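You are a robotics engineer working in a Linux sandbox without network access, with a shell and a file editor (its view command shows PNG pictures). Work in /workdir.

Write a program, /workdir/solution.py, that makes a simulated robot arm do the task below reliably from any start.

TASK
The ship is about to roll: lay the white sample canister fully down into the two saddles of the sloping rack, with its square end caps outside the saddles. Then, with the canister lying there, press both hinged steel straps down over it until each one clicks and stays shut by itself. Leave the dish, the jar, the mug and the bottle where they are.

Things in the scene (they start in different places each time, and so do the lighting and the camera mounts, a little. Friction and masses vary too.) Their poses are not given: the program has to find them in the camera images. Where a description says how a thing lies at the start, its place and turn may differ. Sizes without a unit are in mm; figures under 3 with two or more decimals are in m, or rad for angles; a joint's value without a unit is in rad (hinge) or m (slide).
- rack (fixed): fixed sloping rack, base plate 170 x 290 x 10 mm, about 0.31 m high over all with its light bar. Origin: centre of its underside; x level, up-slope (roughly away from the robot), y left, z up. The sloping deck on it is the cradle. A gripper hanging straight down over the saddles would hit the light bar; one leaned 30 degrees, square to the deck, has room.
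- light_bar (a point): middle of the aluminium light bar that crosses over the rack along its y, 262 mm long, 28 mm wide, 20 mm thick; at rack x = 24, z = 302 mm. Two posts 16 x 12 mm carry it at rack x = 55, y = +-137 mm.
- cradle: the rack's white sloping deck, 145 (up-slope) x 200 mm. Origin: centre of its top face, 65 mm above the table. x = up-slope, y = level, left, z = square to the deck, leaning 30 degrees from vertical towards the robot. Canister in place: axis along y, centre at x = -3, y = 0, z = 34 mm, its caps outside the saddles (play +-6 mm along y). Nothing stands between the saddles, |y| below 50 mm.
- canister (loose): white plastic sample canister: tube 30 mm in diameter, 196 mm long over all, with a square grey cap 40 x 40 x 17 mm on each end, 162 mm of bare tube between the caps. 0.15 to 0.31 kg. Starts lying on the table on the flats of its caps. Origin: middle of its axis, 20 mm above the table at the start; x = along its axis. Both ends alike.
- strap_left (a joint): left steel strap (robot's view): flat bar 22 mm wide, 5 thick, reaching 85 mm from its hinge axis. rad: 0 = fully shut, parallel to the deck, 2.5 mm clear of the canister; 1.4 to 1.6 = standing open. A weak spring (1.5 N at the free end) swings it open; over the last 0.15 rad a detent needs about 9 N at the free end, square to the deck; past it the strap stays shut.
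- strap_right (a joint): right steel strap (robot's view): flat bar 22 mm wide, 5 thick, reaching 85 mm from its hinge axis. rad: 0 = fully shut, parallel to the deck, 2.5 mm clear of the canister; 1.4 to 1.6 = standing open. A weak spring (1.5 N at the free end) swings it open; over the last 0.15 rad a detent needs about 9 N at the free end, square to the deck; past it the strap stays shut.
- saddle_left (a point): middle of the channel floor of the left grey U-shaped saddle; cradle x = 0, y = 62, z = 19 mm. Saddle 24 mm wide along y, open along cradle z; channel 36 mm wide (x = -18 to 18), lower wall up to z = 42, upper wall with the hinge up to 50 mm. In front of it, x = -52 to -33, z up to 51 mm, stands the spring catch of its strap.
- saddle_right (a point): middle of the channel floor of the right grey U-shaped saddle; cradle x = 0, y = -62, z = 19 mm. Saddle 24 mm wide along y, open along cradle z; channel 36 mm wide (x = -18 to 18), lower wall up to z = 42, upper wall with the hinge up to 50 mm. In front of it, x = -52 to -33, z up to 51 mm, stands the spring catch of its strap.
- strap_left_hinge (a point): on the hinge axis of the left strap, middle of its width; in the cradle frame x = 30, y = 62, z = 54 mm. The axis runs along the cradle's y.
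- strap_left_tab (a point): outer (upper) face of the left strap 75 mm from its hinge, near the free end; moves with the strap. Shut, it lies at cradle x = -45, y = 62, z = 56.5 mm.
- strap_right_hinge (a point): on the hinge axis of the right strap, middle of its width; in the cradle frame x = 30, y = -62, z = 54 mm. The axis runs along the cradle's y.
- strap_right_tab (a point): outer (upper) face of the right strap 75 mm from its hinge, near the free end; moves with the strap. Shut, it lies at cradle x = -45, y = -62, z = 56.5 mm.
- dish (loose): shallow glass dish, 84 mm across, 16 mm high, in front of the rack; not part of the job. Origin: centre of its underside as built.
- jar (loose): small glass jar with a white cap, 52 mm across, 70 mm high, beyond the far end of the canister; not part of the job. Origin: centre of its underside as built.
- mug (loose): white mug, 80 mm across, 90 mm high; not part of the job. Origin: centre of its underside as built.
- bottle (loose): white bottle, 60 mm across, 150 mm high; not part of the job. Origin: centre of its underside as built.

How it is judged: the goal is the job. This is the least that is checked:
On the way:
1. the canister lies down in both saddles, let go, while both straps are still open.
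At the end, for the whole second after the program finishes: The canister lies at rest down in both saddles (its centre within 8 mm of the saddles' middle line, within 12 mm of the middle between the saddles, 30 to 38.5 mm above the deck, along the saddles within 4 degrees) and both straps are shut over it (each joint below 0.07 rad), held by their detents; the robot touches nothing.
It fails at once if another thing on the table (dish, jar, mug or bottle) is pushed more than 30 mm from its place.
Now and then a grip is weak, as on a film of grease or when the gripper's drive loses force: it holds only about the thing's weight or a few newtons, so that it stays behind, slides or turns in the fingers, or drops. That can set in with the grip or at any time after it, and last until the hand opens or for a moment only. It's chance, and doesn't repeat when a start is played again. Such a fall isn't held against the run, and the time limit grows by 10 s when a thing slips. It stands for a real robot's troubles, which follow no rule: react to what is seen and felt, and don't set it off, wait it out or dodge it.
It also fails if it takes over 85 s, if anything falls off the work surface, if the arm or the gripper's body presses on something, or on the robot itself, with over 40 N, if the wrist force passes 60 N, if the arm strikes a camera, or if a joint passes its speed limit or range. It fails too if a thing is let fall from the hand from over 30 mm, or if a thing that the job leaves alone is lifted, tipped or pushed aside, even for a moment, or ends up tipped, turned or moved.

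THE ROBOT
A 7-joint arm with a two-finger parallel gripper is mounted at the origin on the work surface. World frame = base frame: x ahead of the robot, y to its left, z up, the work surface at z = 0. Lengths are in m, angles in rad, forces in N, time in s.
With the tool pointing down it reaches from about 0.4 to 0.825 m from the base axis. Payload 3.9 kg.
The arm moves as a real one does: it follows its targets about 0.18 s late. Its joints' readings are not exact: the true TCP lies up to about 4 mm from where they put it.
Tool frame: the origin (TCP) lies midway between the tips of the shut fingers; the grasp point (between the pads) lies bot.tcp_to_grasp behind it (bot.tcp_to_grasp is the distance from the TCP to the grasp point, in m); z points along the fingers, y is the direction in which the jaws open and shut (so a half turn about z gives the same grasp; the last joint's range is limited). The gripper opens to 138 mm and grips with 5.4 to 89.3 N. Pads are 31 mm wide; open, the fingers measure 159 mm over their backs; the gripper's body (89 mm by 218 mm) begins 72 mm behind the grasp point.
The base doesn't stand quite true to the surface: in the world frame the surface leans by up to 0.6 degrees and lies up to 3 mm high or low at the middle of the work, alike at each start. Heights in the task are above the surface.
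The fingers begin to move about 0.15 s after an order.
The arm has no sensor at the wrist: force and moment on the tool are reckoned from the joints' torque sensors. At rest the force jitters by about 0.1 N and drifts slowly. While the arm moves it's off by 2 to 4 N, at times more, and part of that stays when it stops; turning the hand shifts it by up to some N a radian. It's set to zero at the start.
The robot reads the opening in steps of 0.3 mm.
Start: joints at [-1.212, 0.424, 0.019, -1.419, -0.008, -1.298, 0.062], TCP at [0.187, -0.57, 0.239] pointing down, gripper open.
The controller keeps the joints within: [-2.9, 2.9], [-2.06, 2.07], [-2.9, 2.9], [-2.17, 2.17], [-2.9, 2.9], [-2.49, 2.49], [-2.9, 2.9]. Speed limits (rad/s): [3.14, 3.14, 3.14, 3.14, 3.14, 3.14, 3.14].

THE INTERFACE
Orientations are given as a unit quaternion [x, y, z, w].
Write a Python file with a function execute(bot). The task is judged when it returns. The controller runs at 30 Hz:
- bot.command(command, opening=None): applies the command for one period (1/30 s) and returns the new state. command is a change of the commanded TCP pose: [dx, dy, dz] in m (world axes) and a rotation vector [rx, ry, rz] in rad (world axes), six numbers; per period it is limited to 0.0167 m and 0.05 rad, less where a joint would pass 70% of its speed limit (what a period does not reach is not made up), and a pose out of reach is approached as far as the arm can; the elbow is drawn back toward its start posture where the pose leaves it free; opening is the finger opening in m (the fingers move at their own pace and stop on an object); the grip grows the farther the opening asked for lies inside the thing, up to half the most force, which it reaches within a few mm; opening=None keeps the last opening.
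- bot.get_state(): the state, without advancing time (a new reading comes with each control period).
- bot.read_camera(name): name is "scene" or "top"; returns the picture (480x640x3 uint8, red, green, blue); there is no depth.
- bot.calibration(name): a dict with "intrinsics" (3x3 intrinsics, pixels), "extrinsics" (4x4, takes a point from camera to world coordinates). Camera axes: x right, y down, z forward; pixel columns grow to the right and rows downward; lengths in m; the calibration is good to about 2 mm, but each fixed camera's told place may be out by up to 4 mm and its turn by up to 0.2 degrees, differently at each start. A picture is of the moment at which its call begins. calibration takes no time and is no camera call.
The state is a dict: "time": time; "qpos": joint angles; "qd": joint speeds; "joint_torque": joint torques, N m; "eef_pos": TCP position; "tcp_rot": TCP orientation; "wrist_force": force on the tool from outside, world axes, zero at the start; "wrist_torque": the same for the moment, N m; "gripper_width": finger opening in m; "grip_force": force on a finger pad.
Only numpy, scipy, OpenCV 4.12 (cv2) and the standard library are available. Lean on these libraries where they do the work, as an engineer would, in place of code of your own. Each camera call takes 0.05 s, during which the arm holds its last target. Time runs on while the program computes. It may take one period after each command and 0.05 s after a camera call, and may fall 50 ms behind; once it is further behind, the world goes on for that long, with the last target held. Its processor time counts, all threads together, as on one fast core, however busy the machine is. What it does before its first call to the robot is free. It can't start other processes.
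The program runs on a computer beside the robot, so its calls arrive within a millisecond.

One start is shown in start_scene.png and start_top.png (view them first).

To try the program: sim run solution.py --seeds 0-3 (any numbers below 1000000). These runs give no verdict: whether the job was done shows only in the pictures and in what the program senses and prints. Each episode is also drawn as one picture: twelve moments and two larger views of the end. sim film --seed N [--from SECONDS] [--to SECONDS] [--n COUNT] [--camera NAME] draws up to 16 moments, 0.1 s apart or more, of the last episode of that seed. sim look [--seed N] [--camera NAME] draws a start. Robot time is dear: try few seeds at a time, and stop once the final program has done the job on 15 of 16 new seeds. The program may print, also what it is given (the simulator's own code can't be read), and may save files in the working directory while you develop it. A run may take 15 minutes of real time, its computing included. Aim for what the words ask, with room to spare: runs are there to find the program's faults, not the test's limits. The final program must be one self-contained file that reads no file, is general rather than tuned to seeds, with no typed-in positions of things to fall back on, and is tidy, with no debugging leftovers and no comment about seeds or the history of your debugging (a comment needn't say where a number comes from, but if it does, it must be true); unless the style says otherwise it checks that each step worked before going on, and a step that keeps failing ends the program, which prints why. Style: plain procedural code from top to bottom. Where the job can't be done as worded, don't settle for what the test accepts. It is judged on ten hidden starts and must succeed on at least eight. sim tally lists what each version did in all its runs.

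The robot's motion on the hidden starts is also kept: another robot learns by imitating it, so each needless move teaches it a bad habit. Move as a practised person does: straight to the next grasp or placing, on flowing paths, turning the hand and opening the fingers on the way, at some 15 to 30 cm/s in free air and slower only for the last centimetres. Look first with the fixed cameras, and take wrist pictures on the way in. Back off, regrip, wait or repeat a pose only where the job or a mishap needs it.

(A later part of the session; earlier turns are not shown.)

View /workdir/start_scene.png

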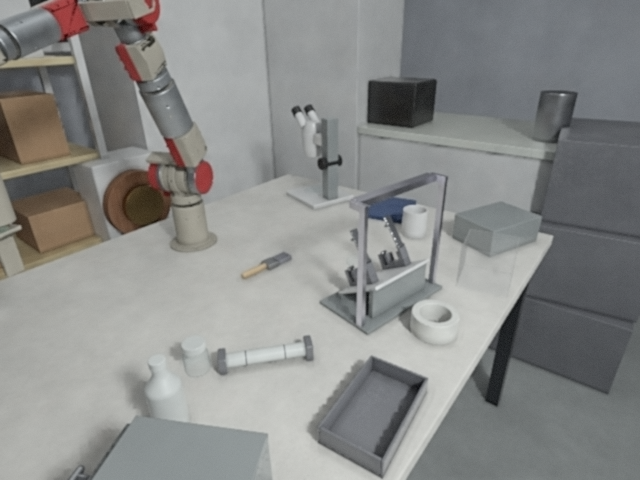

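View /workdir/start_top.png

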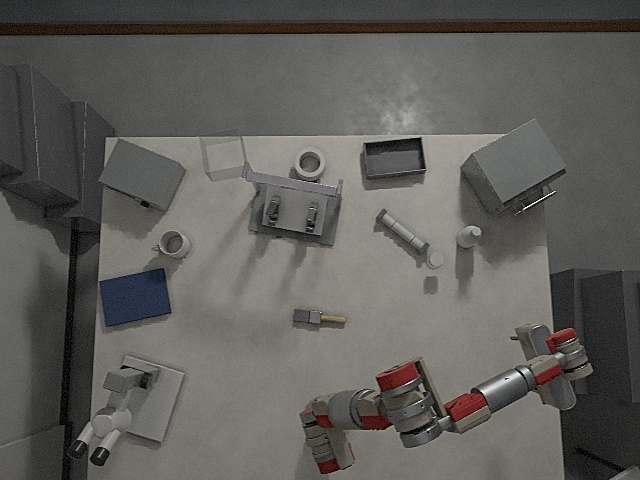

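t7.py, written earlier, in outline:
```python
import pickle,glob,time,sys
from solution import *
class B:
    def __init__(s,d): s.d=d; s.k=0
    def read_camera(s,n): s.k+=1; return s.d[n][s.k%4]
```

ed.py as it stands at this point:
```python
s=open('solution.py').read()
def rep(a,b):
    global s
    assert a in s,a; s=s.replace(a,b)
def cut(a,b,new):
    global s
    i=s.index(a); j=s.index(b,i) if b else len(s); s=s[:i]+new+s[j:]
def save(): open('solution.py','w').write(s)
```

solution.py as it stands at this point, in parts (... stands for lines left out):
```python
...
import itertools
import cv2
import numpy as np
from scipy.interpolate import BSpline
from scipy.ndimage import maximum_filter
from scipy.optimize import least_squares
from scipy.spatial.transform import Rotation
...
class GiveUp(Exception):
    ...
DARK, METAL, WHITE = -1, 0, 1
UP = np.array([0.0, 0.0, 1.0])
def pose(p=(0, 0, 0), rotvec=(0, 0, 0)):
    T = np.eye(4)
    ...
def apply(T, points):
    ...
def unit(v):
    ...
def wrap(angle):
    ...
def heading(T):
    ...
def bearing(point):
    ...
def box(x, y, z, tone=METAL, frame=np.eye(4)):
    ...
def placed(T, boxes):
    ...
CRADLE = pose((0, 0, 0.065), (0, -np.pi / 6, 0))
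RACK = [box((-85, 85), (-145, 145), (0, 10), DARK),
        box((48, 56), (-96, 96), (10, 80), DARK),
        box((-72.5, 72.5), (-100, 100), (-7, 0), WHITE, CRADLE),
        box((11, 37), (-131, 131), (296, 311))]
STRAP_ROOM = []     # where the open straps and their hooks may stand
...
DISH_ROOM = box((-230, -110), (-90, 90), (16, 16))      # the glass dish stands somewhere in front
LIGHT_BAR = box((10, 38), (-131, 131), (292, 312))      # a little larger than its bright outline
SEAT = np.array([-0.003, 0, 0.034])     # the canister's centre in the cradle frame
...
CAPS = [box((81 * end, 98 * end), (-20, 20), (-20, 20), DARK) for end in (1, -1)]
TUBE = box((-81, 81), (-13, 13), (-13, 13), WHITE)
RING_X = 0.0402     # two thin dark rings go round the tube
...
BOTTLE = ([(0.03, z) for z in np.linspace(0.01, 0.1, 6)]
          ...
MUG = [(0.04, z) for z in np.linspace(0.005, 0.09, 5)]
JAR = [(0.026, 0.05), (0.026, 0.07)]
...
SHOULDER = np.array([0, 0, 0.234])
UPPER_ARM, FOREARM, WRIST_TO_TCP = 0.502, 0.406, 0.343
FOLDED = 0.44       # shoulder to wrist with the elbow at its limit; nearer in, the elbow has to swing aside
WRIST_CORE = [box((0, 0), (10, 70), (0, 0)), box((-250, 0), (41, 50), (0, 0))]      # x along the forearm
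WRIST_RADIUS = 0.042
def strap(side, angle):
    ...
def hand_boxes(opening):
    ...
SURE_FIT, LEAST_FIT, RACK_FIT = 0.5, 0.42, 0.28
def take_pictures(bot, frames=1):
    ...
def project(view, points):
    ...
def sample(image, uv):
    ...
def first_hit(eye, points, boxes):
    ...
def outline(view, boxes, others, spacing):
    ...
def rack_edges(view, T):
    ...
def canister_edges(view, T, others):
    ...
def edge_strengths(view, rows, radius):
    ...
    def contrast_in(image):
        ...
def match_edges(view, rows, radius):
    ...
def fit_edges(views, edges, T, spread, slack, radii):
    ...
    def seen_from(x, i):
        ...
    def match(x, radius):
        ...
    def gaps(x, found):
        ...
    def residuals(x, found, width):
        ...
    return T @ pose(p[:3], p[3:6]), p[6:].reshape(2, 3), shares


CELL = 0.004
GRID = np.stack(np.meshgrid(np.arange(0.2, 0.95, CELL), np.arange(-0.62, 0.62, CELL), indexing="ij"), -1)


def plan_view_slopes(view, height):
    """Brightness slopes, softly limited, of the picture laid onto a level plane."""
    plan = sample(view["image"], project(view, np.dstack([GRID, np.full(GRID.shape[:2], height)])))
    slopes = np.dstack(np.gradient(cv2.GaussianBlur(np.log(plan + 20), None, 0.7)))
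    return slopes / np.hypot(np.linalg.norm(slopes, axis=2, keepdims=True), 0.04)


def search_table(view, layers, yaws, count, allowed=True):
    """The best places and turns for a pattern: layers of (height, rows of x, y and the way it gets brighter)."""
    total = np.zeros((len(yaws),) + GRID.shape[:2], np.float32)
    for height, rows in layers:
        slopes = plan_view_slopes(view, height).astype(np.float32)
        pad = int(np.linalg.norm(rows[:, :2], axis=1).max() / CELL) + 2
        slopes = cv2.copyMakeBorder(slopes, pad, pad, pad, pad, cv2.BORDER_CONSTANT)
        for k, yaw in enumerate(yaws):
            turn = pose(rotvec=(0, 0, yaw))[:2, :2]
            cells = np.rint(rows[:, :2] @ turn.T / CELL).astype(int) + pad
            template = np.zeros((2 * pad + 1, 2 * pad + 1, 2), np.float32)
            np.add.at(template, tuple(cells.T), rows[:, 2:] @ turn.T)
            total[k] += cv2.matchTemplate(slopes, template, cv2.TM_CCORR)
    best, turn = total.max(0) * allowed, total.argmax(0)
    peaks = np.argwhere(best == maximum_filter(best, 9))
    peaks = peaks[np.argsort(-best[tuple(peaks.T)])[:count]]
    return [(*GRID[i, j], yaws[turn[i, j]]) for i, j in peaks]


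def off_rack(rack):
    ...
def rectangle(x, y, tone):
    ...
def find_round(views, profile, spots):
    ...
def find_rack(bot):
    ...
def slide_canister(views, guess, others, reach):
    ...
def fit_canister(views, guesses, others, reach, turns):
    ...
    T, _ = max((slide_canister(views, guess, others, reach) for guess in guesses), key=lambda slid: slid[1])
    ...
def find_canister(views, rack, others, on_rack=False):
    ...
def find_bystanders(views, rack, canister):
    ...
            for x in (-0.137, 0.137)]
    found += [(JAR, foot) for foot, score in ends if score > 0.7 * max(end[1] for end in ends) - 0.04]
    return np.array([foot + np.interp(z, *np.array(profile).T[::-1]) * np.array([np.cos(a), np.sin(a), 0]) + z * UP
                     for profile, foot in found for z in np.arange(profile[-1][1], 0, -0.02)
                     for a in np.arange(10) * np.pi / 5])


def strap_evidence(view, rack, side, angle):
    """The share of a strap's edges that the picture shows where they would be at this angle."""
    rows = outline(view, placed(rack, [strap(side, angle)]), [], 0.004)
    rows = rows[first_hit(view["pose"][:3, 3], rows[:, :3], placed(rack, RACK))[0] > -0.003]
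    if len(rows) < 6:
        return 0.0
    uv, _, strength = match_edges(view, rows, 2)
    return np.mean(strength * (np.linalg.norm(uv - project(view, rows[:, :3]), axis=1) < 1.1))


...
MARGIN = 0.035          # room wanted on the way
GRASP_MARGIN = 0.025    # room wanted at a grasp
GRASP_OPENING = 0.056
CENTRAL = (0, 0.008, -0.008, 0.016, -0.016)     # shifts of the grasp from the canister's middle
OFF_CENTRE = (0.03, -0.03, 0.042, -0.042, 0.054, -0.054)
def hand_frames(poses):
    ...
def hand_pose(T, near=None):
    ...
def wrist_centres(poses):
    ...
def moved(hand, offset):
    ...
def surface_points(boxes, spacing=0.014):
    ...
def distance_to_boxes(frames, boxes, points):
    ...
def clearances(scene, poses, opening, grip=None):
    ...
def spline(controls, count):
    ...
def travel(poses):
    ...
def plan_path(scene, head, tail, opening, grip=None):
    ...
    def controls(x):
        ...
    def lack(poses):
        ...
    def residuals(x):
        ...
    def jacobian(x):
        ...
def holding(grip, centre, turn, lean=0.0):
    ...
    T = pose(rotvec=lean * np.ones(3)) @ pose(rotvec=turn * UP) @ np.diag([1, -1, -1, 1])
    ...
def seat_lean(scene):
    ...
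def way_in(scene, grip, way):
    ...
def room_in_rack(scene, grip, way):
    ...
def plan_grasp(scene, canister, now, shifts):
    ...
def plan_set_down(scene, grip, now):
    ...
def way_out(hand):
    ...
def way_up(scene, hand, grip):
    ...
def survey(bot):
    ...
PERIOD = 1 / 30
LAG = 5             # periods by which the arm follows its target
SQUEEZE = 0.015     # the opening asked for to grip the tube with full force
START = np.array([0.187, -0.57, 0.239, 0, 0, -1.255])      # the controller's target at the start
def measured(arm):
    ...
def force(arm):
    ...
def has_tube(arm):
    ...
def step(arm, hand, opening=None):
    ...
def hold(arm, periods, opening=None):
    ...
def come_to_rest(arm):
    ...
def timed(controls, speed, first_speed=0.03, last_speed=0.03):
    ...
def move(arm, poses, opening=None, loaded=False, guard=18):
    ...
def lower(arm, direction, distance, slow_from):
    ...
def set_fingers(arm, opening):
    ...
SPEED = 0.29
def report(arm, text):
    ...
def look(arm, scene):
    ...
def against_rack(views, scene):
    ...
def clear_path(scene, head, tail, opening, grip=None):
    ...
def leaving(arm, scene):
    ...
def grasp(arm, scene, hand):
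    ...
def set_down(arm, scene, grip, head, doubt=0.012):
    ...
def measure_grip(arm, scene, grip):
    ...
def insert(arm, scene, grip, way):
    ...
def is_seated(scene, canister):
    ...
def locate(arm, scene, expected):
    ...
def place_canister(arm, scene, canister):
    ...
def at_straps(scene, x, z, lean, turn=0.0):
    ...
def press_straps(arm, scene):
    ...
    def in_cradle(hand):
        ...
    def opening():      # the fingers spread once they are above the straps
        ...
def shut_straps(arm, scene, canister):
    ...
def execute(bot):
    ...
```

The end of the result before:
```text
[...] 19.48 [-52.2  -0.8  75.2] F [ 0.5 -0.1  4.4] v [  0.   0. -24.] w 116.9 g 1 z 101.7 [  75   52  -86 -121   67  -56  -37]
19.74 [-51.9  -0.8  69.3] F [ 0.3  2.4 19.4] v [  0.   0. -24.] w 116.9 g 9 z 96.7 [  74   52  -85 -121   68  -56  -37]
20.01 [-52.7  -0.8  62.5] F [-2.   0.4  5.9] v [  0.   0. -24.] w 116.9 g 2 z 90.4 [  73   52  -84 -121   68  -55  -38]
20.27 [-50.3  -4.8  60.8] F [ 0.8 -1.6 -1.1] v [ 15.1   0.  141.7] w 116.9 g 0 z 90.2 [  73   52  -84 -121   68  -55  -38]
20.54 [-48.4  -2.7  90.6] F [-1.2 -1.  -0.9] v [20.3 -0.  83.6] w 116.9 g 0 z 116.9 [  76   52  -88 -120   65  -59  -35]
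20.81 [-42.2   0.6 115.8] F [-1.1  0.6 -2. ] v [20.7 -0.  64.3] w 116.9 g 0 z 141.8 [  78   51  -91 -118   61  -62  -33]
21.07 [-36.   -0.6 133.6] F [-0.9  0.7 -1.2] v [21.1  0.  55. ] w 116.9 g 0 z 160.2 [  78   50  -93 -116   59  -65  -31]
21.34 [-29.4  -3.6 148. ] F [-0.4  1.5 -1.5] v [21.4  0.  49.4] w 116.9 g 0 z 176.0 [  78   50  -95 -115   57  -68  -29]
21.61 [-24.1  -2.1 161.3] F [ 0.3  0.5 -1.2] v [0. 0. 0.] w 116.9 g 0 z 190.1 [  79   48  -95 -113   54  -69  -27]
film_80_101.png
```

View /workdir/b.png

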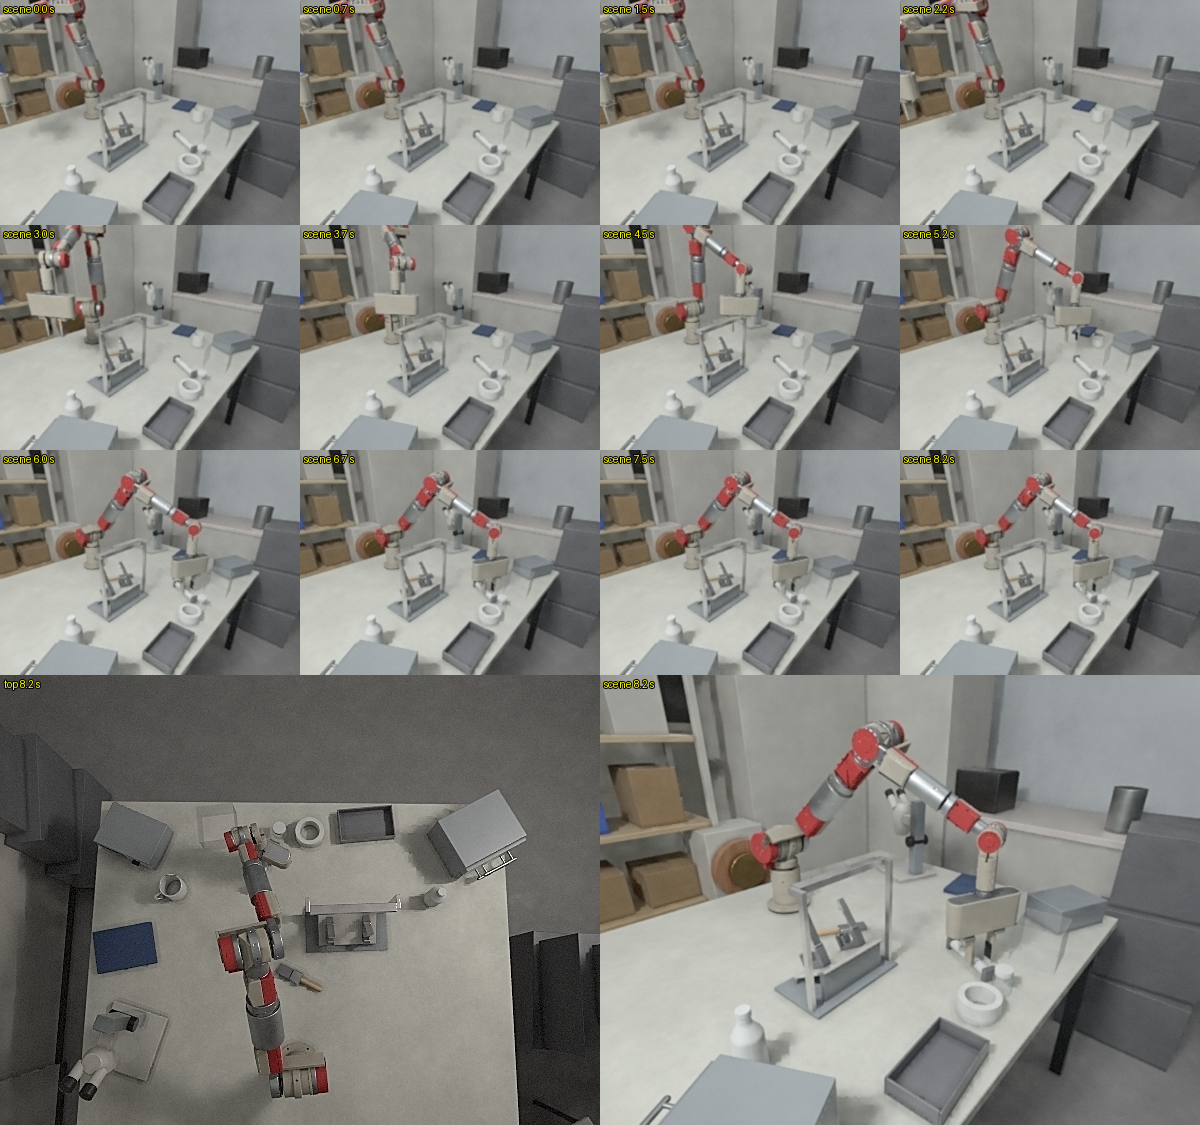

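```bash
cd /workdir; cat > t12.py <<'E'
from t7 import *
out=[]
for i,f in enumerate(sorted(glob.glob('d/cap*'))[:20]):
    V=take_pictures(B(pickle.load(open(f,'rb'))),2); r=[]
    for v,w,s in zip(V,(64,40),(1.875,3)):
        c=project(v,np.array([.86,.3,.06])).astype(int)-w; im=v['image'][c[1]:c[1]+2*w,c[0]:c[0]+2*w]
        r.append(cv2.resize(np.clip((im-im.mean())*2+128,0,255).astype(np.uint8),None,fx=s,fy=s,interpolation=cv2.INTER_CUBIC))
    out.append(np.hstack(r))
cv2.imwrite('a.png',np.vstack([np.hstack(out[i:i+4]) for i in range(0,20,4)]))
E
python3 t12.py
```

View /workdir/a.png

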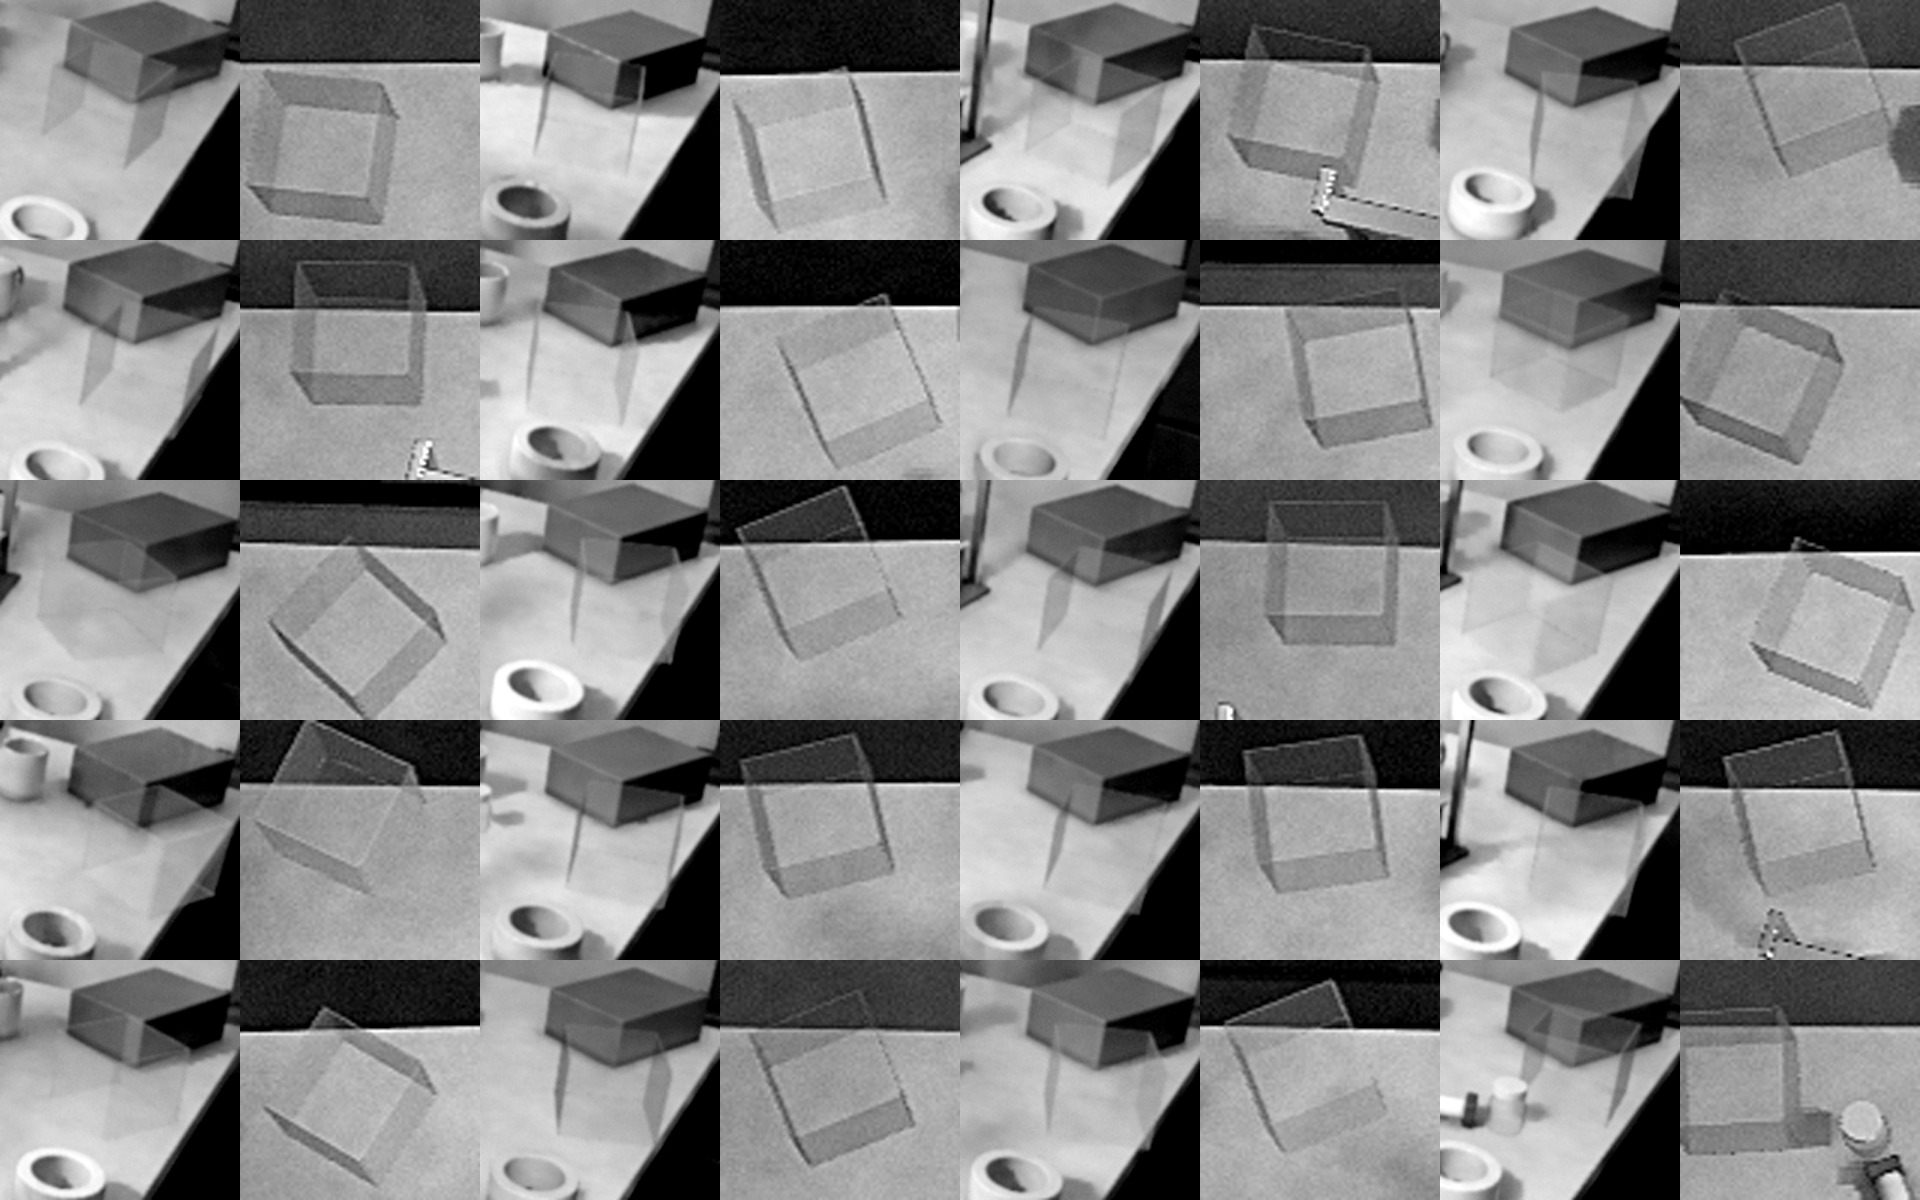

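```bash
cd /workdir; python3 - <<'E'
from ed import *
rep("def plan_view_slopes(view, height):","def plan_view_slopes(view, height, knee):")
rep("keepdims=True), 0.04)","keepdims=True), knee)")
rep("count, allowed=True):","count, allowed=True, knee=0.04):")
rep("plan_view_slopes(view, height).astype","plan_view_slopes(view, height, knee).astype")
rep("softly limited, of the picture","softly limited beyond the knee, of the picture")
rep("def strap_evidence",'''def find_bin(views, rack):
    """Points on the clear bin that stands on the bench. From above, its walls are faintly dark bands."""
    half, height = 62, 0.12
    square = rectangle((-half, half), (-half, half), DARK)
    facing = square[(square[:, 2] < 0) | (square[:, 3] < 0)]        # the walls seen from outside
    foot = np.vstack([facing, facing * (-1, -1, 1, 1) * (1, 1, -1, -1) * (1, 1, -1, -1)])
    layers = [(rack[2, 3], foot), (rack[2, 3] + height, facing * (1, 1, -1, -1))]
    x, y, yaw = search_table(views[1], layers, np.radians(np.arange(-45, 46, 5)), 1,
                             off_rack(rack) & (GRID[..., 0] > 0.7), knee=0.012)[0]
    return pose((x, y, rack[2, 3]), yaw * UP)


def strap_evidence''')
rep(" * (-1, -1, 1, 1) * (1, 1, -1, -1) * (1, 1, -1, -1)"," * (-1, -1, 1, 1)")
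save()
E
cat > t12.py <<'E'
from t7 import *
out=[]
for i,f in enumerate(sorted(glob.glob('d/cap*'))):
    R,sh,V=find_rack(B(pickle.load(open(f,'rb')))); t=time.process_time(); T=find_bin(V,R); t=time.process_time()-t; v=V[1];w=40;s=3
    c=project(v,np.array([.86,.3,.06])).astype(int)-w; im=v['image'][c[1]:c[1]+2*w,c[0]:c[0]+2*w]
    im=cv2.cvtColor(cv2.resize(np.clip((im-im.mean())*2+128,0,255).astype(np.uint8),None,fx=s,fy=s,interpolation=cv2.INTER_CUBIC),8)
    for z,col in ((0,(0,0,255)),(.12,(0,255,0))):
        for p in project(v,apply(T,[(a,b,z) for a in (-.062,.062) for b in (-.062,.062)])): cv2.circle(im,tuple(((p-c+.5)*s).astype(int)),2,col,-1)
    out.append(im)
print(t)
cv2.imwrite('a.png',np.vstack([np.hstack(out[i:i+8]) for i in range(0,48,8)]))
E
python3 t12.py
```

View /workdir/a.png

```text
0.2532229600000022
```

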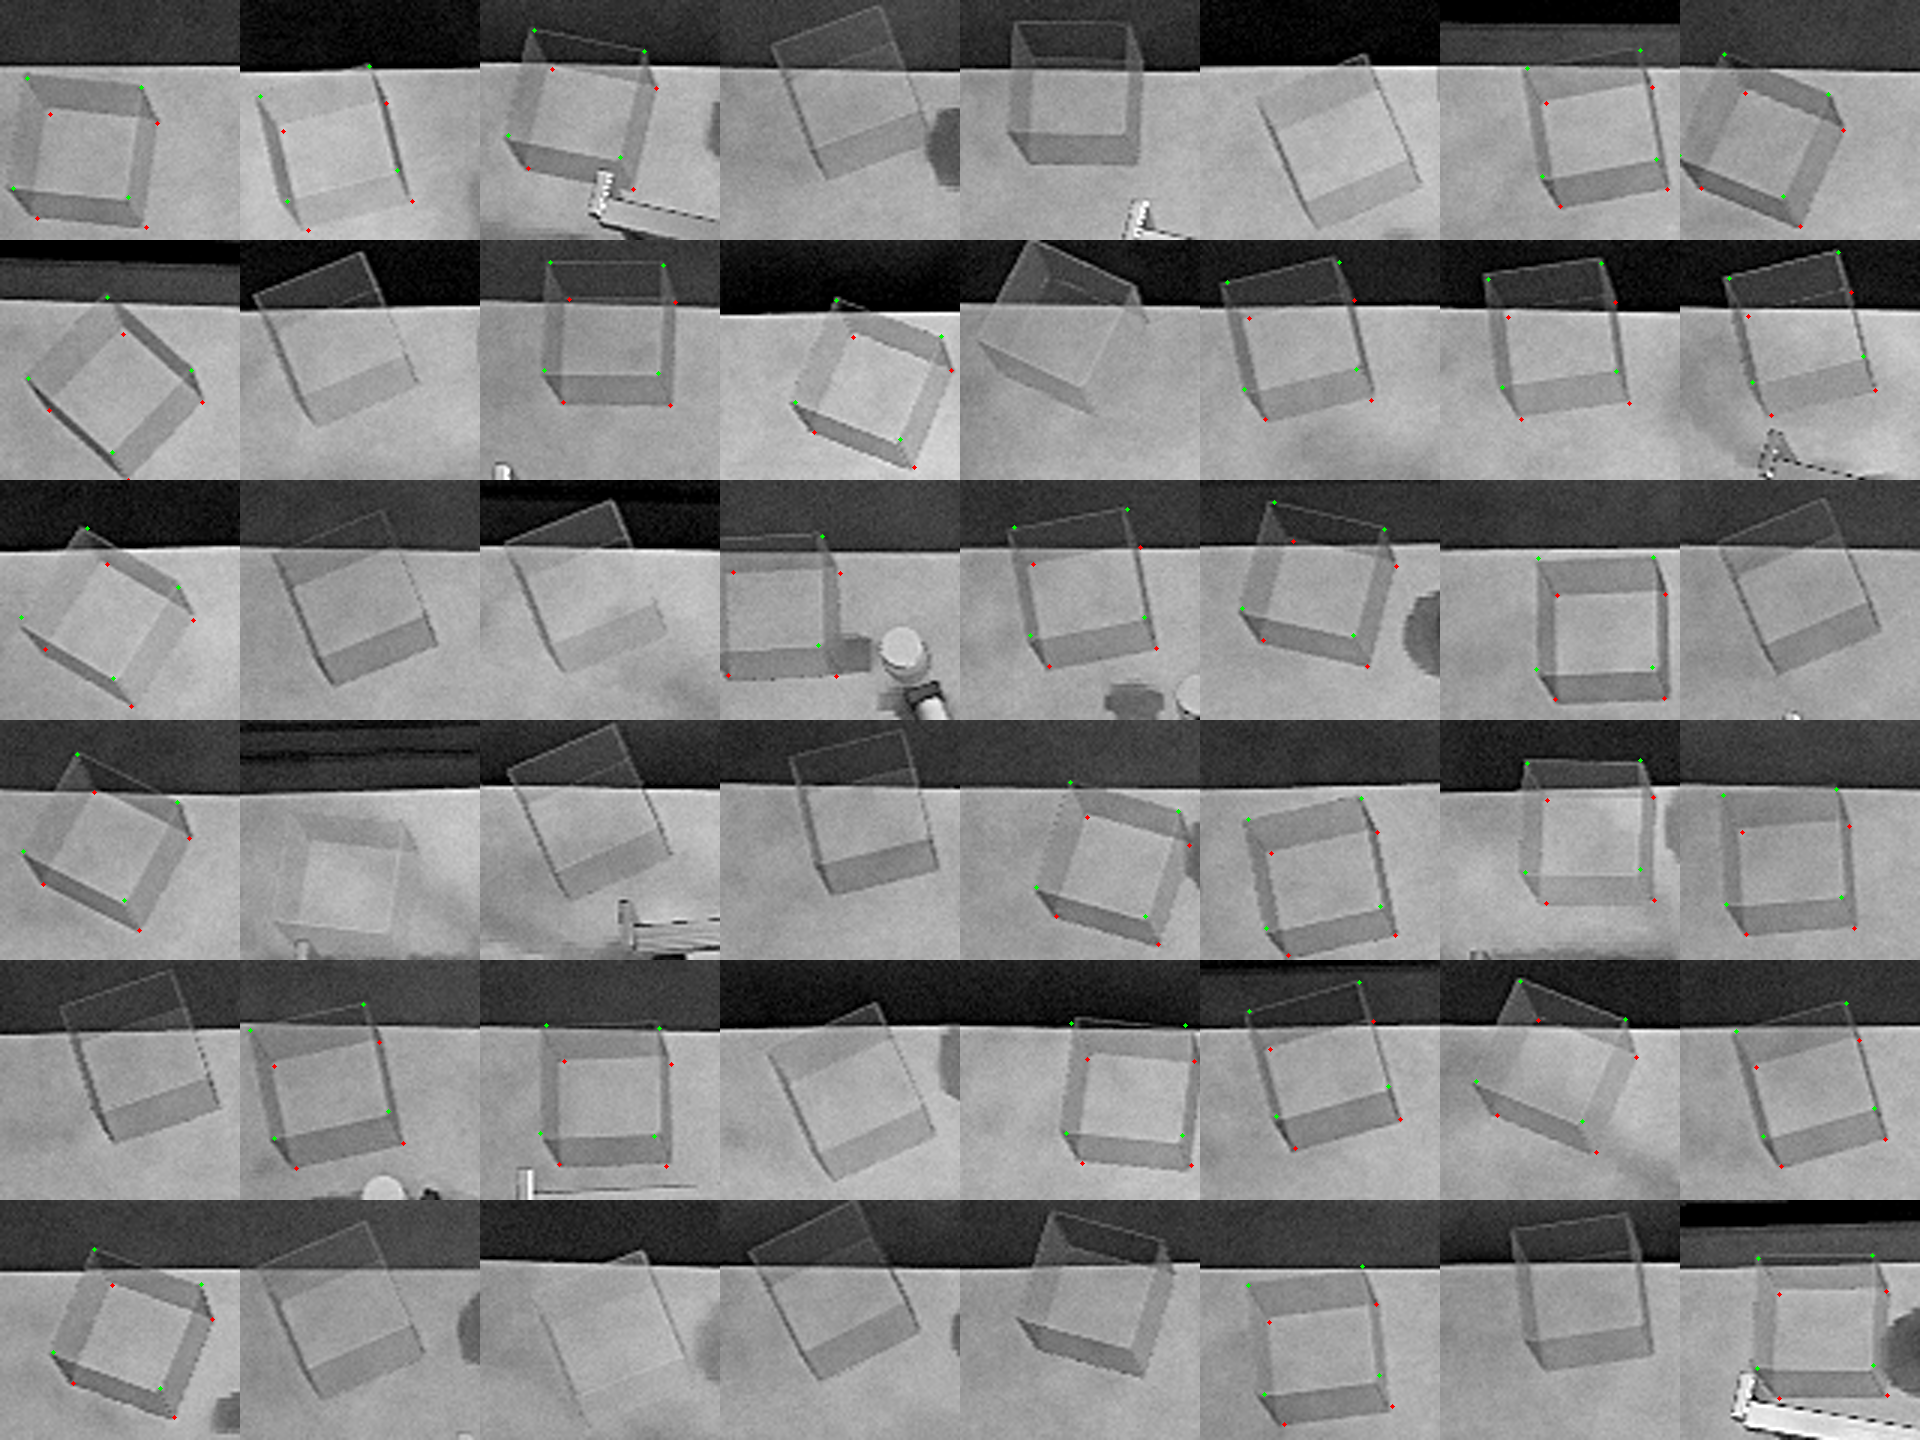

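```bash
cd /workdir; python3 - <<'E'
from ed import *
rep("half, height = 62, 0.12","half, height = 60, 0.12")
rep("(GRID[..., 0] > 0.7)","np.all(np.abs(GRID - (0.85, 0.29)) < (0.1, 0.13), axis=2)")
save()
E
sed -i 's/(-.062,.062)/(-.06,.06)/g' t12.py; python3 t12.py
```

View /workdir/a.png

```text
0.20577318000000133
```

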